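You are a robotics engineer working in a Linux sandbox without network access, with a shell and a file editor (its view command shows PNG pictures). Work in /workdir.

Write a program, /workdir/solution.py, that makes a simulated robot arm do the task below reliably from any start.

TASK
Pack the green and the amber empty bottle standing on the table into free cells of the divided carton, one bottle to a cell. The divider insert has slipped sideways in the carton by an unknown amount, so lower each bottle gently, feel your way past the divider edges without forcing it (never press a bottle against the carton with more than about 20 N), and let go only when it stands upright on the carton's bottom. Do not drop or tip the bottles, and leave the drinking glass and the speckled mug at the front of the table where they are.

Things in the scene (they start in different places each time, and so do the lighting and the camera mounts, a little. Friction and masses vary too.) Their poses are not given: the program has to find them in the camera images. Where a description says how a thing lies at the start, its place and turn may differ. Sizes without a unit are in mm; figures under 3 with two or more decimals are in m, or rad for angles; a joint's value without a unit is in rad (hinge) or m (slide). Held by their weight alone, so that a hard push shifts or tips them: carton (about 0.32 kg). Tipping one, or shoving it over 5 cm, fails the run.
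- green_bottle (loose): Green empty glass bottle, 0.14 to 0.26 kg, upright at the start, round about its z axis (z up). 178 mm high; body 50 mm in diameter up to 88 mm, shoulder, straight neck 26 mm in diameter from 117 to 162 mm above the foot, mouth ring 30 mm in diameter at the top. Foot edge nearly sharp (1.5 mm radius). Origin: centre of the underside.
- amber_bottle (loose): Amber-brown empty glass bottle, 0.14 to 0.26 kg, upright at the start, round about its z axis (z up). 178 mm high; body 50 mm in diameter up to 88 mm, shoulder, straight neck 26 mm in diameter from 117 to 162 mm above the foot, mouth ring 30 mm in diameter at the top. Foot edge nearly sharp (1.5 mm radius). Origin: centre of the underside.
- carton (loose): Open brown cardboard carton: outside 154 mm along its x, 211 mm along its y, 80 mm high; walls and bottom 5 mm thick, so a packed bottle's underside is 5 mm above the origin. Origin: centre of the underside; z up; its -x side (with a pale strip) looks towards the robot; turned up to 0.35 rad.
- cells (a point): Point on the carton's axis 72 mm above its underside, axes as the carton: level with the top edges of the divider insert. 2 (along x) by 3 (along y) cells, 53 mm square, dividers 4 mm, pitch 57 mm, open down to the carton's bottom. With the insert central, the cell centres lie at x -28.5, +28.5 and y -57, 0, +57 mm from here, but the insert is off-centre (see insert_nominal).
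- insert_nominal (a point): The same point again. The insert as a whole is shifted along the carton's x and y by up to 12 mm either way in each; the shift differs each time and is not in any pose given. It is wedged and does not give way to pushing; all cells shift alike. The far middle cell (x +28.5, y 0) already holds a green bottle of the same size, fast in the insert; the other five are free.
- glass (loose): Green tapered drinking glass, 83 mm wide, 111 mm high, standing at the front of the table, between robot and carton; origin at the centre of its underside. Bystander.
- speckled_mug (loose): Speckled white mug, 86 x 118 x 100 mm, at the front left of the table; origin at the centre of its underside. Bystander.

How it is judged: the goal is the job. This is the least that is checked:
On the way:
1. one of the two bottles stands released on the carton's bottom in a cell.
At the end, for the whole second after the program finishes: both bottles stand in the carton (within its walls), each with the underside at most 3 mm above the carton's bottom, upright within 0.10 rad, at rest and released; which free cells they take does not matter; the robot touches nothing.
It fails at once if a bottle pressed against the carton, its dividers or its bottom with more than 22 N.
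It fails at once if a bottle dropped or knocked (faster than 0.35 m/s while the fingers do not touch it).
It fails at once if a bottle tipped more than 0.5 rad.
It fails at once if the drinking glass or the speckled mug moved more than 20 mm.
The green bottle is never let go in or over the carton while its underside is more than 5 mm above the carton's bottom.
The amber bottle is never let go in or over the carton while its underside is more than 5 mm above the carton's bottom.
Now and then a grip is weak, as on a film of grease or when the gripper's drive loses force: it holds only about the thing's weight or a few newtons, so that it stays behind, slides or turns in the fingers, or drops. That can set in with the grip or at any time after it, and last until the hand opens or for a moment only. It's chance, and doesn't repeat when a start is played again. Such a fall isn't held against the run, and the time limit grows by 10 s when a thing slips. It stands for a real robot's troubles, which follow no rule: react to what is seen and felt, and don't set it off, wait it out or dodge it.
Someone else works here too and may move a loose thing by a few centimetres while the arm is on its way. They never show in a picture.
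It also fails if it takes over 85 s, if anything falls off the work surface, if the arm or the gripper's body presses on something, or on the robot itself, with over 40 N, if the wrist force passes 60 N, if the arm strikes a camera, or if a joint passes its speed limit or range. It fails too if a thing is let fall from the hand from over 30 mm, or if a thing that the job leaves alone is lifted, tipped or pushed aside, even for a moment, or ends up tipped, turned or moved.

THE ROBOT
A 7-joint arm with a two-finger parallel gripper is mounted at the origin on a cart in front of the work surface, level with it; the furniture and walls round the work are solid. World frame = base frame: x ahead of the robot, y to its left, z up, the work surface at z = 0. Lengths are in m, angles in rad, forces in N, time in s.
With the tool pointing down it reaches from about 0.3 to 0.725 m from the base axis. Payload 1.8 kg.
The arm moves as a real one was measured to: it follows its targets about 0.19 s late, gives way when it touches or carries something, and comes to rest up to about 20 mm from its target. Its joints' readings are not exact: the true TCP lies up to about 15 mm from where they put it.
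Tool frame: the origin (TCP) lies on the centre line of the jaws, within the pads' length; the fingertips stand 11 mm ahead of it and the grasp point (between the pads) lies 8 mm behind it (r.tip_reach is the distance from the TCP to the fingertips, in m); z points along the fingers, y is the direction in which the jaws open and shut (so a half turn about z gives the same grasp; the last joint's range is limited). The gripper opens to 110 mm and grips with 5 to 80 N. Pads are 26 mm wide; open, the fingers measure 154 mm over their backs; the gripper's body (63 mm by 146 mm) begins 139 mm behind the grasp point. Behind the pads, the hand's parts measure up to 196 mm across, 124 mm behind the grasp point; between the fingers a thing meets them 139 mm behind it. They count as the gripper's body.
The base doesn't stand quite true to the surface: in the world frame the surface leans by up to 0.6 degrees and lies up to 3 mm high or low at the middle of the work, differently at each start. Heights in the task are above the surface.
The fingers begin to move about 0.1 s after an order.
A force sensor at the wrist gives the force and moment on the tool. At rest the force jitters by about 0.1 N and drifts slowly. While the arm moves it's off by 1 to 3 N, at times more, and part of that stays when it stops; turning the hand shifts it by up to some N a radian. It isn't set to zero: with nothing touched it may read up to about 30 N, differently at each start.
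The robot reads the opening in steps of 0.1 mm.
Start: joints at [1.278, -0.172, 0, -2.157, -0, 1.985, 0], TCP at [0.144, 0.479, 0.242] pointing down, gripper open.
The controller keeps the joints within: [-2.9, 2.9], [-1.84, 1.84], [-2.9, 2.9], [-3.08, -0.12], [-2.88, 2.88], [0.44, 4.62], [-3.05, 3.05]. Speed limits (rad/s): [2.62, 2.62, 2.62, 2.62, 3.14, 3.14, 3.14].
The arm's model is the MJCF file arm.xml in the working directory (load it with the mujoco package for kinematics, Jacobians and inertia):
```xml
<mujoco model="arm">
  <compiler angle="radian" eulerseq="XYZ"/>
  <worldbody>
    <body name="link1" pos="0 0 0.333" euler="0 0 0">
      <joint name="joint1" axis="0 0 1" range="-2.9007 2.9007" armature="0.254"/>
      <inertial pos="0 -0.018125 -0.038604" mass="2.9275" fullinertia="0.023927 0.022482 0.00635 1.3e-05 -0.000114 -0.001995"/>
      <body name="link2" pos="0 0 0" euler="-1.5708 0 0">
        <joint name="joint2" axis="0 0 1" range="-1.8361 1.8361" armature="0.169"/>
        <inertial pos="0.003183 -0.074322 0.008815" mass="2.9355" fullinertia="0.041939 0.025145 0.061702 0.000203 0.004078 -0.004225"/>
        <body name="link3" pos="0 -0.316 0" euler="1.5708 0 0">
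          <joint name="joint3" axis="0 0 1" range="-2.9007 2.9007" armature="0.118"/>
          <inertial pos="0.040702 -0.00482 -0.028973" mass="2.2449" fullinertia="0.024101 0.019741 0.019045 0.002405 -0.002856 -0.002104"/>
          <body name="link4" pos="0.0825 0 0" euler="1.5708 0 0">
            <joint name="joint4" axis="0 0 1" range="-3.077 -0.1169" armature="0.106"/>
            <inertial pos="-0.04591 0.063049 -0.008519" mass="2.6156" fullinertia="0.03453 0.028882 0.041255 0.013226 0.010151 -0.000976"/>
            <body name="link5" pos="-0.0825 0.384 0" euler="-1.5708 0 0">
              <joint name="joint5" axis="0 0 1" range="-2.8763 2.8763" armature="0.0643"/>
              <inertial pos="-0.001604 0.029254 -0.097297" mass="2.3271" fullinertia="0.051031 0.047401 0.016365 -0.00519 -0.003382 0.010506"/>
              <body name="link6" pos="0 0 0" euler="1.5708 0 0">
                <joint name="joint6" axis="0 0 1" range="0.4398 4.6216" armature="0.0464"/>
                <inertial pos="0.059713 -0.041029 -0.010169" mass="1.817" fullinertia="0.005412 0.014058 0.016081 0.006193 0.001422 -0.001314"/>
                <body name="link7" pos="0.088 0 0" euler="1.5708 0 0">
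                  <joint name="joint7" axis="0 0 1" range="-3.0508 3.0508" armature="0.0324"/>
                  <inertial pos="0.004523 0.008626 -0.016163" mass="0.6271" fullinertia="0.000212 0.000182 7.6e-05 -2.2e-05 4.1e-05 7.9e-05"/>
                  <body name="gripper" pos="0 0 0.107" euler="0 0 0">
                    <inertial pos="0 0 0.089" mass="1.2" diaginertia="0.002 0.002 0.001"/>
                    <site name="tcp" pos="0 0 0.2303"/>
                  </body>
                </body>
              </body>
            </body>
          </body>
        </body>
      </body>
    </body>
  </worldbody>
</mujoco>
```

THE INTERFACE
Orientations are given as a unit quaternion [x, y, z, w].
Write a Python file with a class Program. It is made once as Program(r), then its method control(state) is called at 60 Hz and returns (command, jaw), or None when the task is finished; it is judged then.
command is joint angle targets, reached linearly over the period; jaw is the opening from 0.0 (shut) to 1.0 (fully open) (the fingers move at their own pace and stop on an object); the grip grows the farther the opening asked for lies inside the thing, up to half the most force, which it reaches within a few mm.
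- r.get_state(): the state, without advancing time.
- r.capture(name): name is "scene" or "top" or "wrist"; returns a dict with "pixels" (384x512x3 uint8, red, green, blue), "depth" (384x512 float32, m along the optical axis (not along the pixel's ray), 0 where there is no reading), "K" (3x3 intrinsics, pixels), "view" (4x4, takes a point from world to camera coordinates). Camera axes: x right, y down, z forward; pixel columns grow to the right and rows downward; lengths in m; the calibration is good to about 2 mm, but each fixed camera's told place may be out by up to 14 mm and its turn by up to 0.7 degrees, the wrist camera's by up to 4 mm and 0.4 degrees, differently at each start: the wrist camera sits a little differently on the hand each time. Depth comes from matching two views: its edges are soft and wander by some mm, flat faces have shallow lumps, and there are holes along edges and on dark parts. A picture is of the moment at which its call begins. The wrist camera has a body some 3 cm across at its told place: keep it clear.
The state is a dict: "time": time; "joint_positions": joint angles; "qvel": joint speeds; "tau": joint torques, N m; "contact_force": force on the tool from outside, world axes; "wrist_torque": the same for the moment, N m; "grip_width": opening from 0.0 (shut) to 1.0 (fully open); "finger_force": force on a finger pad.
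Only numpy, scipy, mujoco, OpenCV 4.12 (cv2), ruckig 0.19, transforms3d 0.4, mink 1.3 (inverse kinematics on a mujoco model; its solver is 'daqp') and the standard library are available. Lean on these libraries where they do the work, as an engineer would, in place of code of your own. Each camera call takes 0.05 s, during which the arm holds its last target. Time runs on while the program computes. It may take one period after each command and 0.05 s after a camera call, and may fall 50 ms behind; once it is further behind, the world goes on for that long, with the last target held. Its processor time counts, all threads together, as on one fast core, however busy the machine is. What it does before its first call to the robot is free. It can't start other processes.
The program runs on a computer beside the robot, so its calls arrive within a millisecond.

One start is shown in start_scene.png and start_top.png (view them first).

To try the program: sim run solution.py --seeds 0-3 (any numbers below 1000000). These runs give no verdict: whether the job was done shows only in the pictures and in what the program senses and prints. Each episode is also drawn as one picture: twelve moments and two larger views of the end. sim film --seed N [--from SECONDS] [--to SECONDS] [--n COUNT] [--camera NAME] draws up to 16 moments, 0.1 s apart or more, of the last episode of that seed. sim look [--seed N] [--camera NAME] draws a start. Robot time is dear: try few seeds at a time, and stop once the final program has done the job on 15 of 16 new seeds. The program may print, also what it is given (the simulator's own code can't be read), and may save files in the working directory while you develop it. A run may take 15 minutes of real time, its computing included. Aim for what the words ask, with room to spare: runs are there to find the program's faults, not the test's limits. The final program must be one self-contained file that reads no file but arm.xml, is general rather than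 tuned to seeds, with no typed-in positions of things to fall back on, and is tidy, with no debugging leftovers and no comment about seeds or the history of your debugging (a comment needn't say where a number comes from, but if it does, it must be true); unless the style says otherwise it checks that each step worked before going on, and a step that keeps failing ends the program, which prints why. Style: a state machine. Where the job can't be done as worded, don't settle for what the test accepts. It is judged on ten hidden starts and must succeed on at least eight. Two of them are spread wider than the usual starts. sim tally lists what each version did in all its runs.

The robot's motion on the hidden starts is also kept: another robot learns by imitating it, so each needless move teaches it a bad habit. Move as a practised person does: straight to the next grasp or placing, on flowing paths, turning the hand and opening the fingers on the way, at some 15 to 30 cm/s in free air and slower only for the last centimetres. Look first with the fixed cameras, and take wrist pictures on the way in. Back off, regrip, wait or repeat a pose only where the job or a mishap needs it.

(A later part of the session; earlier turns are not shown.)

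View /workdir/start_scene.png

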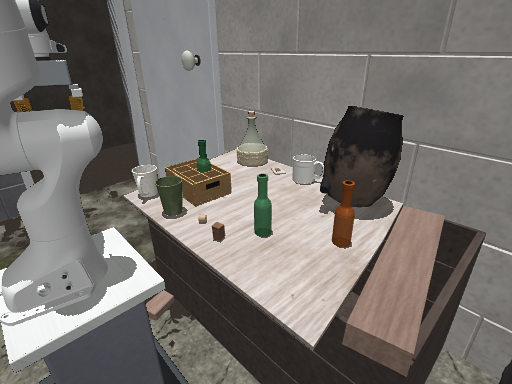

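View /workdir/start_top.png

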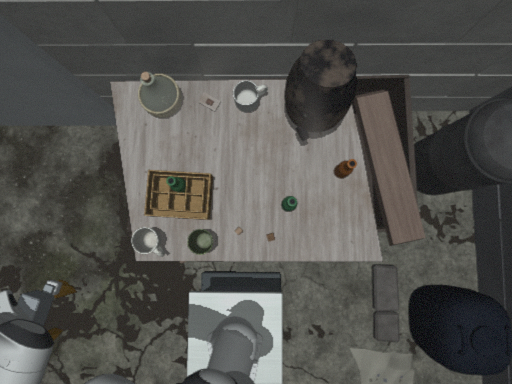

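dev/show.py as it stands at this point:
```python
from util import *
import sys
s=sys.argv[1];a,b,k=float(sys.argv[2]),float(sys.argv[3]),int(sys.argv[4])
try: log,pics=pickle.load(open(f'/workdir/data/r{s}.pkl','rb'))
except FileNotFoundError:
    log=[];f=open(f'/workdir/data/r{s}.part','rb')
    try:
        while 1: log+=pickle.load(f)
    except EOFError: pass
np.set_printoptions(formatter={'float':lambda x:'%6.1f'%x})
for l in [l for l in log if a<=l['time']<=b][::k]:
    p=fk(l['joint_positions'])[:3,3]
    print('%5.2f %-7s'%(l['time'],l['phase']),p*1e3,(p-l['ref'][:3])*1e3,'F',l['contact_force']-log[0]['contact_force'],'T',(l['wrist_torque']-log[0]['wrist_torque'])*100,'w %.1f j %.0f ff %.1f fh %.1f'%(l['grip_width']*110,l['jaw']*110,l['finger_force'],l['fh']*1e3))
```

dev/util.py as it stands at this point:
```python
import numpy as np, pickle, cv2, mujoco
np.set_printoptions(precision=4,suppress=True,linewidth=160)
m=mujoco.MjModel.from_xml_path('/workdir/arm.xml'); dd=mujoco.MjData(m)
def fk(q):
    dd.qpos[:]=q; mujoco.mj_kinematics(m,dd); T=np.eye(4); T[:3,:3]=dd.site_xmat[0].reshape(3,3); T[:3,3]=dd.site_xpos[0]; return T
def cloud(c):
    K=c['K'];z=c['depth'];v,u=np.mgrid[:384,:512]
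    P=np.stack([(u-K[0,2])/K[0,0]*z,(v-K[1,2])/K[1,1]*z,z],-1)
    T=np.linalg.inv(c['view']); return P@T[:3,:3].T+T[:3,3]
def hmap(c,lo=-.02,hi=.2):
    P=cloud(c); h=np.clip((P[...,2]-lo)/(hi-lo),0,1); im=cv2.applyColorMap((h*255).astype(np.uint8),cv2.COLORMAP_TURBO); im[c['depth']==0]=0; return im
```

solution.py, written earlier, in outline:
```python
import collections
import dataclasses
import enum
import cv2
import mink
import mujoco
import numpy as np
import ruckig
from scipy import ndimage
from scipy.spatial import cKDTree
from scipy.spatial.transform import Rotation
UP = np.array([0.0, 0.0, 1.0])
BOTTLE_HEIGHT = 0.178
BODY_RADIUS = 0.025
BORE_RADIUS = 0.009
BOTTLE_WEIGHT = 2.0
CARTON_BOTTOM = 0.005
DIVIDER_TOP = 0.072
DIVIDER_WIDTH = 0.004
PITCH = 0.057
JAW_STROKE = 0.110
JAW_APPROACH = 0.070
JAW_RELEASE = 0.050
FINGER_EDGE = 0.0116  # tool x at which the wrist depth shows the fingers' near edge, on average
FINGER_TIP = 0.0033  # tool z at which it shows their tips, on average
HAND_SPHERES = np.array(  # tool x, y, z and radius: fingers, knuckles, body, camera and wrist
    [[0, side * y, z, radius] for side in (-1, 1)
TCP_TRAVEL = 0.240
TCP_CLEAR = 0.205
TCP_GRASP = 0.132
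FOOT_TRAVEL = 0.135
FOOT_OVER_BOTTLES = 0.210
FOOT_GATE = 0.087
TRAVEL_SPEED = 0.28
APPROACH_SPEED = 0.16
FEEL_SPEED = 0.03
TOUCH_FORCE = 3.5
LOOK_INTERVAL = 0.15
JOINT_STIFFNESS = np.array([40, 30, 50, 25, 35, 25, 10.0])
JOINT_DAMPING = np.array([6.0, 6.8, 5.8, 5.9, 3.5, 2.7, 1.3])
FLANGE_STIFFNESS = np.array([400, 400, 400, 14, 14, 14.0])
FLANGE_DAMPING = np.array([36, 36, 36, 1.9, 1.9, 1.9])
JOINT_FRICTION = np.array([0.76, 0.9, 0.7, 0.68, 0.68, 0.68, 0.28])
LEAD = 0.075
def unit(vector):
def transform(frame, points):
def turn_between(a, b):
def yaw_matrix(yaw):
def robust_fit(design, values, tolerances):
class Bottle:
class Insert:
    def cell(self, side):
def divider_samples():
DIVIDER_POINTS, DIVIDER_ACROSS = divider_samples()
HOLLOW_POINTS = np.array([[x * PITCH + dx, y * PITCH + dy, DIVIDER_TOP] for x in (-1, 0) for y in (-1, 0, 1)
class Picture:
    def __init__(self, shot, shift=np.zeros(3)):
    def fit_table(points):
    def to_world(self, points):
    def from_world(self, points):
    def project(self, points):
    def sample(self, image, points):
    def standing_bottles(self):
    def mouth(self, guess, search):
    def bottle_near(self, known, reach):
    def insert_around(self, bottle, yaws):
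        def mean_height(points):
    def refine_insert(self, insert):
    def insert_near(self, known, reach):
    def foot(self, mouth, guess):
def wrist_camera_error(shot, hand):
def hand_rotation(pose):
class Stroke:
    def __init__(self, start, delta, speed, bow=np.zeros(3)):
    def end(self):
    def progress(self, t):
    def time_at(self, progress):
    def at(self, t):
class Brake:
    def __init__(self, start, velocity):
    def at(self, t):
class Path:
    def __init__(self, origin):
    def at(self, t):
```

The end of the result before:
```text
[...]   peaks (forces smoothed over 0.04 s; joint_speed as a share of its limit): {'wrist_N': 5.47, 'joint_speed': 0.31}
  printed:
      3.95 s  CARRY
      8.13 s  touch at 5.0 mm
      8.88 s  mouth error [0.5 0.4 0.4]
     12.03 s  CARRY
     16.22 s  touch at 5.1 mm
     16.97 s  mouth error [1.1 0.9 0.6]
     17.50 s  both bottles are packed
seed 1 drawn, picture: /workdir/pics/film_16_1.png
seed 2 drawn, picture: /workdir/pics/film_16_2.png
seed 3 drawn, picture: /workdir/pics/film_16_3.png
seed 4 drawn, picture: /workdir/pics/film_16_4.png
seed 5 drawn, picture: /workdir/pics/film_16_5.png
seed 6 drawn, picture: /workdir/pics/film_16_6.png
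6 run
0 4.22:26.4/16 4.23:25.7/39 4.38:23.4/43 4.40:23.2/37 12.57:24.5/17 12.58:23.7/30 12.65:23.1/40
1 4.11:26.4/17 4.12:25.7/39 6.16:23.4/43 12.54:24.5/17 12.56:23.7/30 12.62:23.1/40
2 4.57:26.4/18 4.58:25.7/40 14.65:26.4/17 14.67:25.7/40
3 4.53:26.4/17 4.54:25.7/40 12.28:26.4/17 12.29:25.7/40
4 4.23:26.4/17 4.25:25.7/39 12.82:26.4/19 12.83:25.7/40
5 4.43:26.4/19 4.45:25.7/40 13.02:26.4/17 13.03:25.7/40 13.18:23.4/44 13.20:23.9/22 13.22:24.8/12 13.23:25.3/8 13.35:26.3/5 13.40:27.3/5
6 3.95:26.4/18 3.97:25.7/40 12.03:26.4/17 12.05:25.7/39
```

```bash
cd /workdir/dev; python3 show.py 5 12.9 14 1; python3 ov.py 5 12 15 1; python3 ov.py 1 9 13 1 >/tmp/o; python3 ov.py 5 12 15 1 >/dev/null; cat /tmp/o; sim film --seed 5 --from 12.9 --to 14.9 --n 12
```

View /workdir/pics/a.png

View /workdir/pics/film_16_5.png

```text
12.90 GRASP   [ 347.0 -339.4  130.4] [   0.1   -0.4    0.2] F [   0.2   -0.2   -0.0] T [ -16.8    7.3  -57.7] w 33.3 j 24 ff 0.0 fh -3.0
12.92 GRASP   [ 347.0 -339.4  130.5] [   0.1   -0.5    0.3] F [   0.3   -0.1    0.2] T [ -10.2    4.7  -60.3] w 32.4 j 23 ff 0.0 fh -3.0
12.93 GRASP   [ 347.0 -339.4  130.4] [   0.1   -0.5    0.2] F [   0.5   -0.0    0.2] T [ -10.7    5.8  -59.1] w 31.4 j 22 ff 0.1 fh -3.0
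12.95 GRASP   [ 347.0 -339.4  130.4] [   0.1   -0.5    0.2] F [   0.3    0.1   -0.0] T [  -8.4    6.2  -58.9] w 30.3 j 21 ff 0.1 fh -3.0
12.97 GRASP   [ 347.0 -339.4  130.4] [   0.1   -0.4    0.3] F [   0.2    0.0    0.0] T [  -9.6    8.2  -59.7] w 29.3 j 20 ff 0.1 fh -3.0
12.98 GRASP   [ 347.0 -339.4  130.4] [   0.1   -0.5    0.3] F [   0.3   -0.1    0.2] T [ -11.5    5.6  -59.7] w 28.4 j 19 ff 0.1 fh -3.0
13.00 GRASP   [ 347.0 -339.4  130.5] [   0.1   -0.5    0.3] F [   0.4   -0.1    0.3] T [ -12.2    4.7  -59.4] w 27.4 j 18 ff 2.9 fh -3.0
13.02 CARRY   [ 347.0 -339.4  130.4] [   0.1   -0.5    0.3] F [   0.5    0.2    0.3] T [   4.2    0.4  -59.1] w 26.4 j 0 ff 17.2 fh -4.9
13.03 CARRY   [ 347.0 -339.4  130.5] [   0.1   -0.5    0.3] F [   0.4    0.0   -1.2] T [ -11.6    5.6  -60.3] w 25.7 j 0 ff 39.6 fh -3.6
13.10 CARRY   [ 346.9 -339.3  130.3] [  -0.0   -0.4    0.2] F [   0.6    0.0    0.1] T [ -19.6   -0.7  -59.0] w 25.7 j 0 ff 40.0 fh -3.6
13.12 CARRY   [ 346.9 -339.3  130.3] [  -0.0   -0.4    0.1] F [   0.2    0.1    0.3] T [ -11.4    7.5  -59.7] w 25.7 j 0 ff 40.1 fh -3.5
13.13 CARRY   [ 346.9 -339.3  130.3] [  -0.0   -0.4    0.1] F [   0.4   -0.3    0.0] T [ -21.5    4.2  -58.6] w 25.7 j 0 ff 40.0 fh -3.6
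13.15 CARRY   [ 346.9 -339.3  130.3] [  -0.0   -0.4    0.0] F [   0.2   -0.1    0.1] T [ -17.2    7.5  -58.4] w 25.7 j 0 ff 40.0 fh -3.5
13.17 CARRY   [ 346.9 -339.3  130.3] [  -0.0   -0.4   -0.2] F [   0.4   -0.0    0.0] T [ -16.1    5.1  -58.7] w 25.7 j 0 ff 40.0 fh -3.6
13.18 CARRY   [ 347.0 -339.4  130.5] [   0.0   -0.5   -0.3] F [   0.6    0.8   -2.4] T [  30.1   -5.9  -61.2] w 23.4 j 0 ff 43.7 fh -3.4
13.20 CARRY   [ 346.9 -339.4  130.7] [  -0.0   -0.4   -0.5] F [  -0.1   -0.9   -2.9] T [ -59.5   26.8  -58.3] w 23.9 j 0 ff 22.3 fh -3.2
13.22 CARRY   [ 346.9 -339.4  131.0] [  -0.0   -0.5   -0.6] F [   0.1   -0.5   -2.4] T [ -19.1    4.1  -59.1] w 24.8 j 0 ff 12.2 fh -2.9
13.23 CARRY   [ 346.9 -339.5  131.5] [  -0.0   -0.6   -0.8] F [  -0.0   -0.2   -2.3] T [ -20.2    9.1  -60.3] w 25.3 j 0 ff 7.9 fh -2.4
13.25 CARRY   [ 347.0 -339.5  132.3] [   0.1   -0.6   -0.9] F [   0.2    0.1   -2.2] T [ -20.0    8.7  -58.7] w 25.5 j 0 ff 6.5 fh -1.6
13.27 CARRY   [ 347.0 -339.5  133.2] [   0.1   -0.7   -1.0] F [  -0.0    0.0   -2.6] T [ -17.5    5.9  -59.5] w 25.6 j 0 ff 5.9 fh 0.5
13.33 CARRY   [ 347.1 -339.7  139.3] [   0.1   -0.9   -1.4] F [   0.5    0.1   -4.0] T [ -22.8    3.0  -60.0] w 26.0 j 0 ff 5.4 fh 2.5
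13.35 CARRY   [ 347.0 -339.6  141.5] [   0.0   -0.8   -1.5] F [  -0.1    0.5   -2.7] T [ -14.2    9.5  -59.4] w 26.3 j 0 ff 5.2 fh 4.6
13.37 CARRY   [ 347.0 -339.6  143.9] [  -0.0   -0.8   -1.6] F [   0.1    0.2   -2.0] T [ -19.3   11.4  -59.3] w 26.7 j 0 ff 5.1 fh 7.0
13.38 CARRY   [ 347.0 -339.6  146.5] [   0.0   -0.9   -1.7] F [  -0.1   -0.1   -1.3] T [ -16.4    8.8  -59.5] w 27.0 j 0 ff 5.2 fh 9.7
13.40 CARRY   [ 347.2 -339.8  149.4] [   0.1   -1.1   -1.8] F [   0.3   -0.2   -1.4] T [ -26.8    1.8  -58.5] w 27.3 j 0 ff 5.2 fh 12.5
13.42 CARRY   [ 347.3 -339.9  152.6] [   0.3   -1.3   -1.8] F [   0.3   -0.7   -4.0] T [ -25.1    9.6  -59.1] w 27.5 j 0 ff 5.1 fh 15.8
13.43 CARRY   [ 347.3 -339.8  156.0] [   0.2   -1.1   -1.9] F [   0.5   -0.0   -2.7] T [ -19.0    6.3  -59.7] w 27.5 j 0 ff 5.2 fh 19.2
13.45 CARRY   [ 347.2 -339.8  159.9] [   0.1   -1.2   -1.6] F [   0.8    0.1   -1.8] T [ -21.7    9.6  -59.4] w 27.5 j 0 ff 5.2 fh 23.1
13.47 CARRY   [ 347.2 -339.7  164.0] [   0.1   -1.1   -1.4] F [   0.1   -0.3   -1.4] T [ -21.3    4.9  -59.1] w 27.5 j 0 ff 5.2 fh 27.2
13.48 CARRY   [ 347.2 -339.6  168.3] [   0.1   -1.1   -1.0] F [   0.1   -0.6   -1.3] T [ -22.3    6.6  -61.2] w 27.5 j 0 ff 5.2 fh 31.5
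13.50 CARRY   [ 347.2 -339.5  172.8] [   0.1   -1.0   -0.7] F [   0.4   -0.4   -1.4] T [ -21.7    7.0  -58.7] w 27.5 j 0 ff 5.2 fh 10.5
12.08 REACH bottle [ 346.15 -340.34   -1.8 ]
12.32 REACH bottle [ 346.15 -340.34   -1.8 ]
13.03 CARRY mouth [  1.01   0.13 -47.25] foot [  0.59  -1.6  130.74] ins [574.06  71.32   3.54] yaw -0.147 up [-14.37   6.99] sc 95
13.27 CARRY mouth [  0.82   0.06 -44.28] foot [  0.13   0.12 133.71] ins [574.06  71.32   3.54] yaw -0.147 up [-14.37   6.99] sc 95
13.50 CARRY mouth [  0.82   0.06 -44.28] foot [  0.13   0.12 133.71] ins [574.06  71.32   3.54] yaw -0.147 up [-14.37   6.99] sc 95
10.09 REACH bottle [ 438.15 -205.3     6.58]
10.32 REACH bottle [ 438.15 -205.3     6.58]
10.56 REACH bottle [ 438.15 -205.3     6.58]
10.79 REACH bottle [ 430.54 -208.12    3.42]
11.03 REACH bottle [ 431.09 -207.52    3.51]
11.26 REACH bottle [ 430.3  -207.97    3.27]
11.49 REACH bottle [ 430.32 -207.69    3.21]
11.72 REACH bottle [ 430.32 -207.69    3.21]
12.56 CARRY mouth [  2.65   0.06 -46.34] foot [  2.46  -0.25 131.66] ins [542.69 171.33   3.83] yaw 0.322 up [-5.45 12.08] sc 95
12.79 CARRY mouth [  2.62   0.06 -46.21] foot [  2.42  -0.5  131.79] ins [542.69 171.33   3.83] yaw 0.322 up [-5.45 12.08] sc 95
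picture: /workdir/dev/pics/part_0_5.png
```

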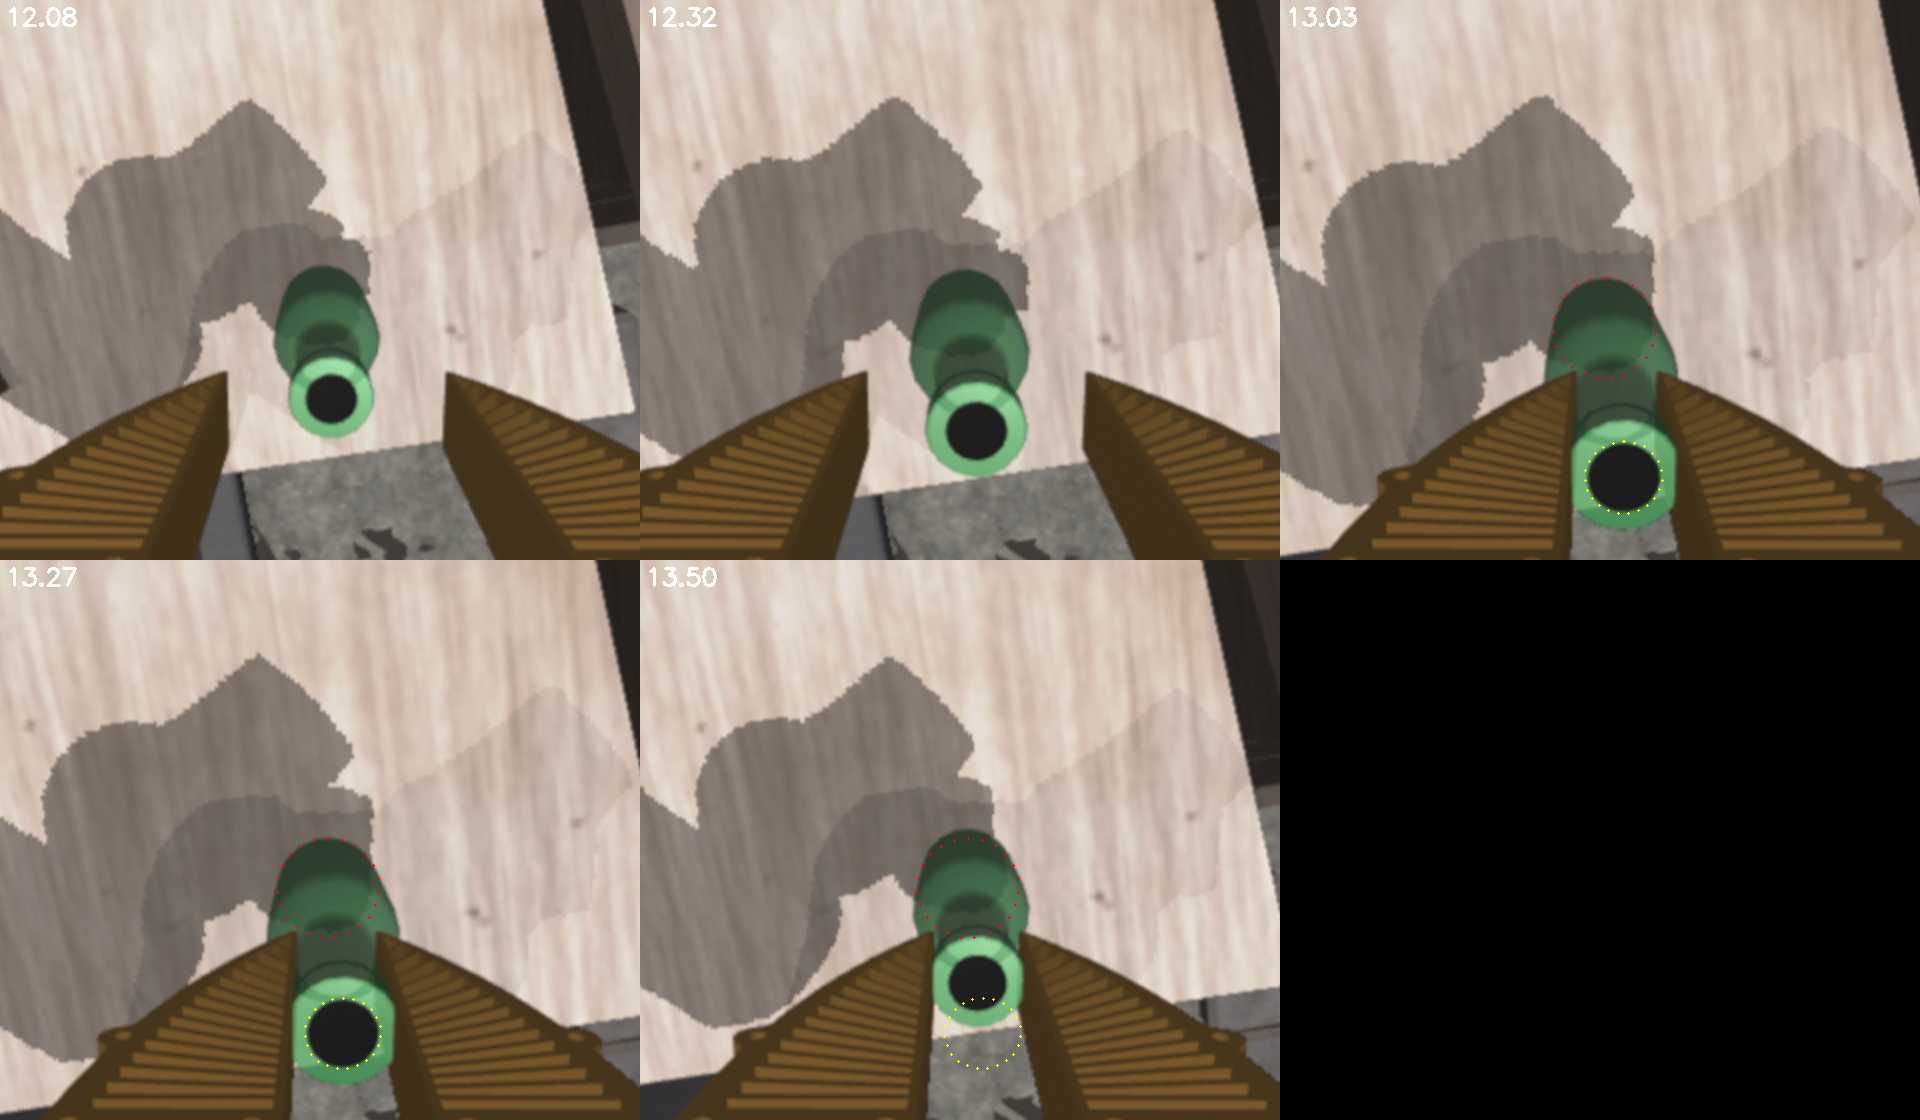

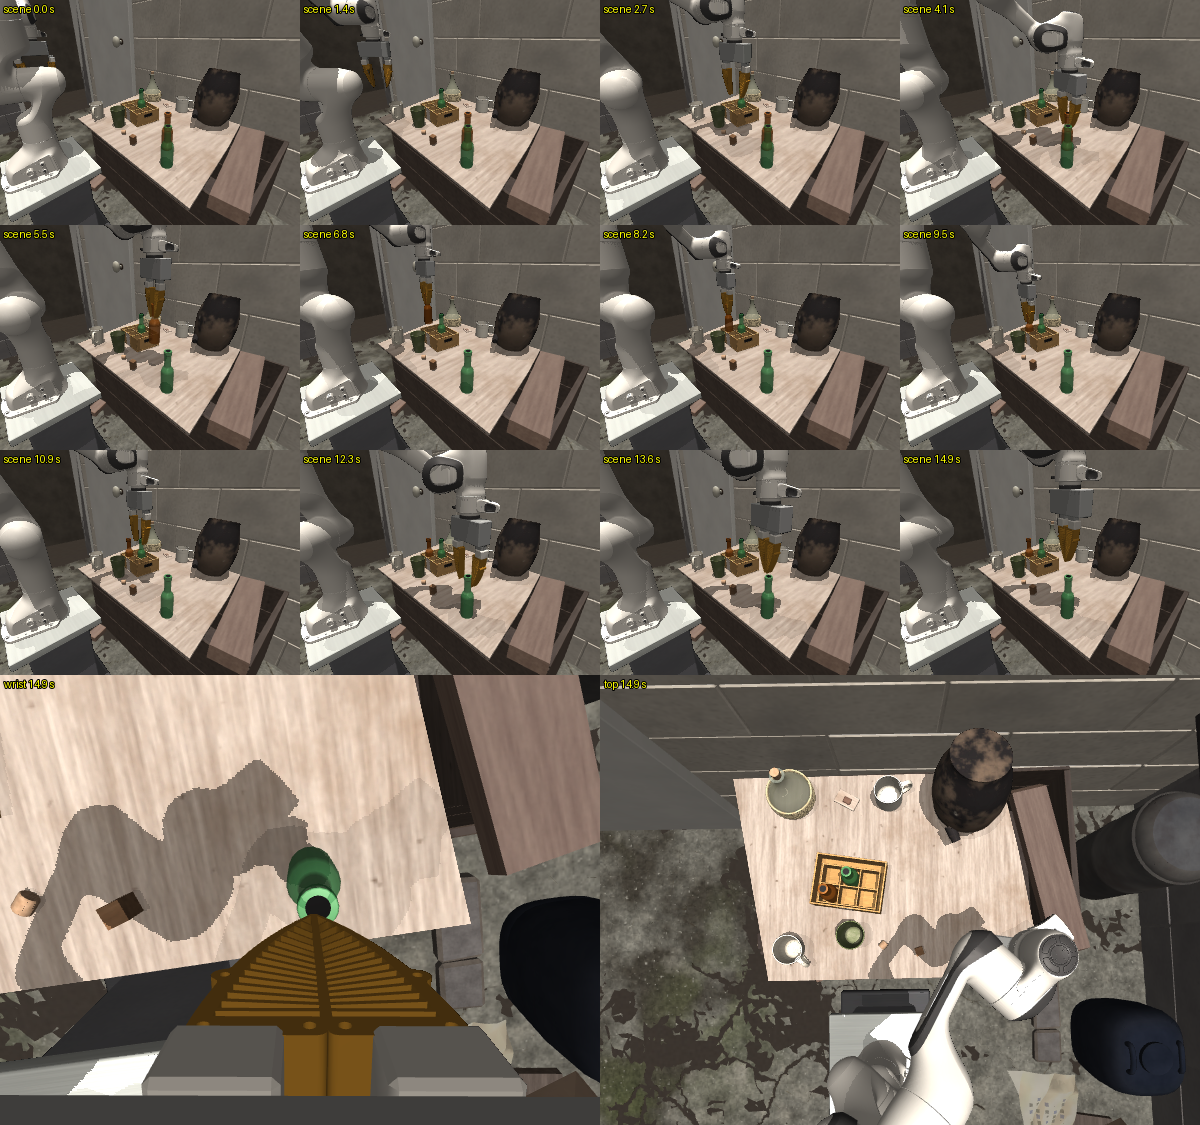

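```bash
cd /workdir/dev; cat > t2.py <<'E'
from util import *
import sys;sys.path.insert(0,'/workdir');import solution as S
for s in range(7):
    log,pics=pickle.load(open(f'/workdir/data/r{s}.pkl','rb'));o=[]
    for p in pics:
        if p['name']=='top':
            P=S.Picture(p['shot']);print(s,'top',[(b.colour,b.foot.round(3)) for b in P.standing_bottles()])
        if p['name']=='wrist' and p['phase']=='REACH':
            P=S.Picture(p['shot'])
            for b in P.standing_bottles():
                if np.linalg.norm(b.foot-p['bottle']['foot'])<.05:
                    mo=P.mouth(P.from_world(b.foot)+[0,0,.178],.009)
                    o.append('-' if mo is None else '%.0f:%.1f'%(P.camera[2,3]*1e3,mo[2]*1e3))
    print(s,*o)
log,pics=pickle.load(open(f'/workdir/data/r3.pkl','rb'))
cv2.imwrite('/workdir/pics/a.png',np.hstack([cv2.resize(hmap(p['shot'])[100:260,150:400],None,fx=3,fy=3,interpolation=0) for p in pics if p['name']=='top']))
E
python3 t2.py
cat > id3.py <<'E'
from util import *
from scipy.ndimage import gaussian_filter1d as gf
for s in(0,2,4,6):
    log,_=pickle.load(open(f'/workdir/data/r{s}.pkl','rb'))
    t=np.array([l['time'] for l in log]);q=np.array([l['joint_positions'] for l in log]);v=np.array([l['qvel'] for l in log]);c=np.array([l['cmd'] for l in log])
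    # a command is issued at the end of the call, i.e. one period before the next state
    t0=t[1:]-1/60;c=c[:-1]
    tf=np.arange(.3,t[-1]-.2,1/120);ip=lambda T,X,tt:np.array([np.interp(tt,T,X[:,j]) for j in range(7)]).T
    Q=ip(t,q,tf);V=ip(t,v,tf);A=gf(V,1.5,axis=0,order=1)*120
    Ks=[];Ds=[];Ma=[]
    for a,b in zip(Q,A):
        dd.qpos[:]=a;mujoco.mj_forward(m,dd);J=np.zeros((6,7));mujoco.mj_jacBody(m,dd,J[:3],J[3:],m.body('gripper').id);r=np.zeros(7);mujoco.mj_mulM(m,dd,r,b);Ma.append(r)
        Ks.append(np.diag([40,30,50,25,35,25,10.])+J.T*np.array([400]*3+[14]*3)@J);Ds.append(np.diag([6,6.8,5.8,5.9,3.5,2.7,1.3])+J.T*np.array([36]*3+[1.9]*3)@J)
    Ks=np.array(Ks);Dv=np.einsum('nij,nj->ni',np.array(Ds),V);Ma=np.array(Ma)
    for d in(.04,.06,.08,.1):
        C=ip(np.c_[t0,t0+1/60-1e-5].ravel(),np.stack([np.vstack([c[:1],c[:-1]]),c],1).reshape(-1,7),tf-d);u=gf(np.einsum('nij,nj->ni',Ks,C-Q),3,axis=0);o=[]
        for j in(0,1,3,5):
            k=abs(V[:,j])>.03;X=gf(np.c_[Dv[:,j],Ma[:,j],np.sign(V[:,j]),np.ones(len(k))],3,axis=0)[k];x=np.linalg.lstsq(X,u[k,j],rcond=None)[0];o.append('%s %.2f'%(x.round(2),(X@x-u[k,j]).std()))
        print(s,d,*o)
E
python3 id3.py
```

View /workdir/pics/a.png

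```text
0 top [('amber', array([ 0.457, -0.176, -0.003])), ('green', array([ 0.533, -0.237, -0.004])), ('green', array([ 0.562,  0.122, -0.001]))]
0 439:178.2 439:178.1 444:178.2 413:178.3 - 443:178.2 441:178.1 444:177.9 408:178.5
1 top [('green', array([ 0.422, -0.172, -0.006])), ('amber', array([ 0.507, -0.034, -0.006])), ('green', array([ 0.521,  0.201, -0.004]))]
1 441:178.4 441:178.3 444:178.5 416:178.5 447:178.7 - 449:178.4 416:178.3 438:178.3 430:178.5
2 top [('green', array([ 0.364, -0.412,  0.005])), ('amber', array([ 0.574, -0.12 ,  0.01 ])), ('green', array([0.654, 0.062, 0.012]))]
2 - 457:179.2 458:179.2 449:179.0 404:179.2 - 457:179.2 458:179.6 451:179.1 - 374:179.1 346:178.9 370:179.2 427:179.0 449:179.0 410:179.1
3 top [('green', array([ 0.501, -0.191,  0.009])), ('amber', array([ 0.507, -0.377,  0.01 ]))]
3 top [('green', array([ 0.499, -0.191,  0.009])), ('amber', array([ 0.505, -0.376,  0.01 ])), ('green', array([ 0.641, -0.006,  0.009]))]
3 458:180.1 458:180.0 452:180.1 447:179.9 412:180.0 458:179.8 460:180.1 - 445:180.0 409:180.0
4 top [('green', array([ 0.456, -0.376, -0.001])), ('amber', array([ 0.523, -0.04 , -0.002])), ('green', array([ 0.592,  0.195, -0.002]))]
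4 - 446:179.2 446:179.2 448:178.9 416:179.1 448:178.9 447:179.3 449:179.0 417:179.2
5 top [('green', array([ 0.347, -0.324, -0.013])), ('amber', array([ 0.431, -0.246, -0.012])), ('green', array([ 0.561,  0.083, -0.008]))]
5 442:179.1 441:179.2 447:179.1 416:179.1 - 445:179.2 444:179.8 449:179.0 415:179.1
6 top [('green', array([ 0.409, -0.114,  0.013])), ('amber', array([ 0.505, -0.2  ,  0.013])), ('green', array([0.617, 0.169, 0.011]))]
6 - 451:178.4 453:178.6 445:178.6 411:178.4 - 454:178.4 455:178.4 445:178.6 406:178.3
0 0.04 [ 1.17  1.2   1.07 -0.23] 0.42 [ 1.22  1.2   0.83 -1.5 ] 0.76 [1.21 1.35 0.43 1.58] 0.63 [ 1.06  0.7   0.77 -0.  ] 0.14
0 0.06 [ 1.02  0.98  0.95 -0.23] 0.27 [ 1.12  1.06  0.73 -1.49] 0.64 [1.11 1.09 0.41 1.57] 0.52 [ 0.86  0.88  0.79 -0.02] 0.12
0 0.08 [ 0.86  0.77  0.85 -0.22] 0.29 [ 1.01  0.91  0.64 -1.47] 0.61 [0.99 0.84 0.4  1.56] 0.50 [ 0.68  1.03  0.8  -0.03] 0.12
0 0.1 [ 0.69  0.58  0.77 -0.21] 0.40 [ 0.89  0.76  0.56 -1.45] 0.64 [0.86 0.58 0.39 1.56] 0.55 [ 0.5   1.19  0.79 -0.04] 0.14
2 0.04 [ 1.21  1.18  0.85 -0.21] 0.45 [ 1.24  1.16  0.79 -1.54] 0.82 [1.23 1.33 0.44 1.5 ] 0.62 [ 1.12  0.51  0.7  -0.01] 0.15
2 0.06 [ 1.04  0.97  0.84 -0.21] 0.30 [ 1.14  1.03  0.69 -1.52] 0.68 [1.1  1.07 0.49 1.51] 0.52 [ 0.93  0.8   0.73 -0.02] 0.11
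2 0.08 [ 0.86  0.78  0.83 -0.22] 0.32 [ 1.03  0.9   0.59 -1.49] 0.64 [0.96 0.82 0.54 1.52] 0.52 [ 0.74  1.03  0.74 -0.03] 0.11
2 0.1 [ 0.69  0.59  0.8  -0.22] 0.43 [ 0.92  0.76  0.49 -1.46] 0.68 [0.81 0.58 0.57 1.53] 0.58 [ 0.55  1.27  0.75 -0.05] 0.14
4 0.04 [ 1.17  1.15  1.22 -0.17] 0.44 [ 1.26  1.16  0.78 -1.53] 0.70 [1.16 1.37 0.62 1.51] 0.59 [1.15 0.73 0.69 0.  ] 0.14
4 0.06 [ 1.01  0.95  1.02 -0.18] 0.30 [ 1.14  1.03  0.73 -1.51] 0.58 [1.07 1.09 0.56 1.5 ] 0.47 [ 0.95  0.9   0.72 -0.01] 0.11
4 0.08 [ 0.86  0.75  0.84 -0.19] 0.32 [ 1.01  0.9   0.68 -1.48] 0.55 [0.96 0.82 0.52 1.5 ] 0.46 [ 0.75  1.06  0.75 -0.03] 0.11
4 0.1 [ 0.7   0.56  0.68 -0.2 ] 0.42 [ 0.88  0.76  0.64 -1.46] 0.58 [0.84 0.55 0.51 1.5 ] 0.52 [ 0.55  1.23  0.76 -0.05] 0.14
6 0.04 [ 1.18  1.2   1.14 -0.03] 0.39 [ 1.2   1.16  0.75 -1.53] 0.78 [1.23 1.32 0.57 1.6 ] 0.62 [ 1.11  0.61  0.72 -0.01] 0.16
6 0.06 [ 1.03  0.99  0.93 -0.03] 0.23 [ 1.11  1.04  0.58 -1.51] 0.65 [1.1  1.06 0.58 1.61] 0.52 [ 0.93  0.83  0.74 -0.02] 0.13
6 0.08 [ 0.88  0.79  0.73 -0.04] 0.27 [ 1.02  0.91  0.42 -1.48] 0.60 [0.97 0.81 0.59 1.61] 0.52 [ 0.76  1.01  0.74 -0.03] 0.12
6 0.1 [ 0.73  0.6   0.57 -0.05] 0.39 [ 0.92  0.78  0.28 -1.46] 0.62 [0.83 0.57 0.6  1.62] 0.58 [ 0.59  1.18  0.74 -0.04] 0.14
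```

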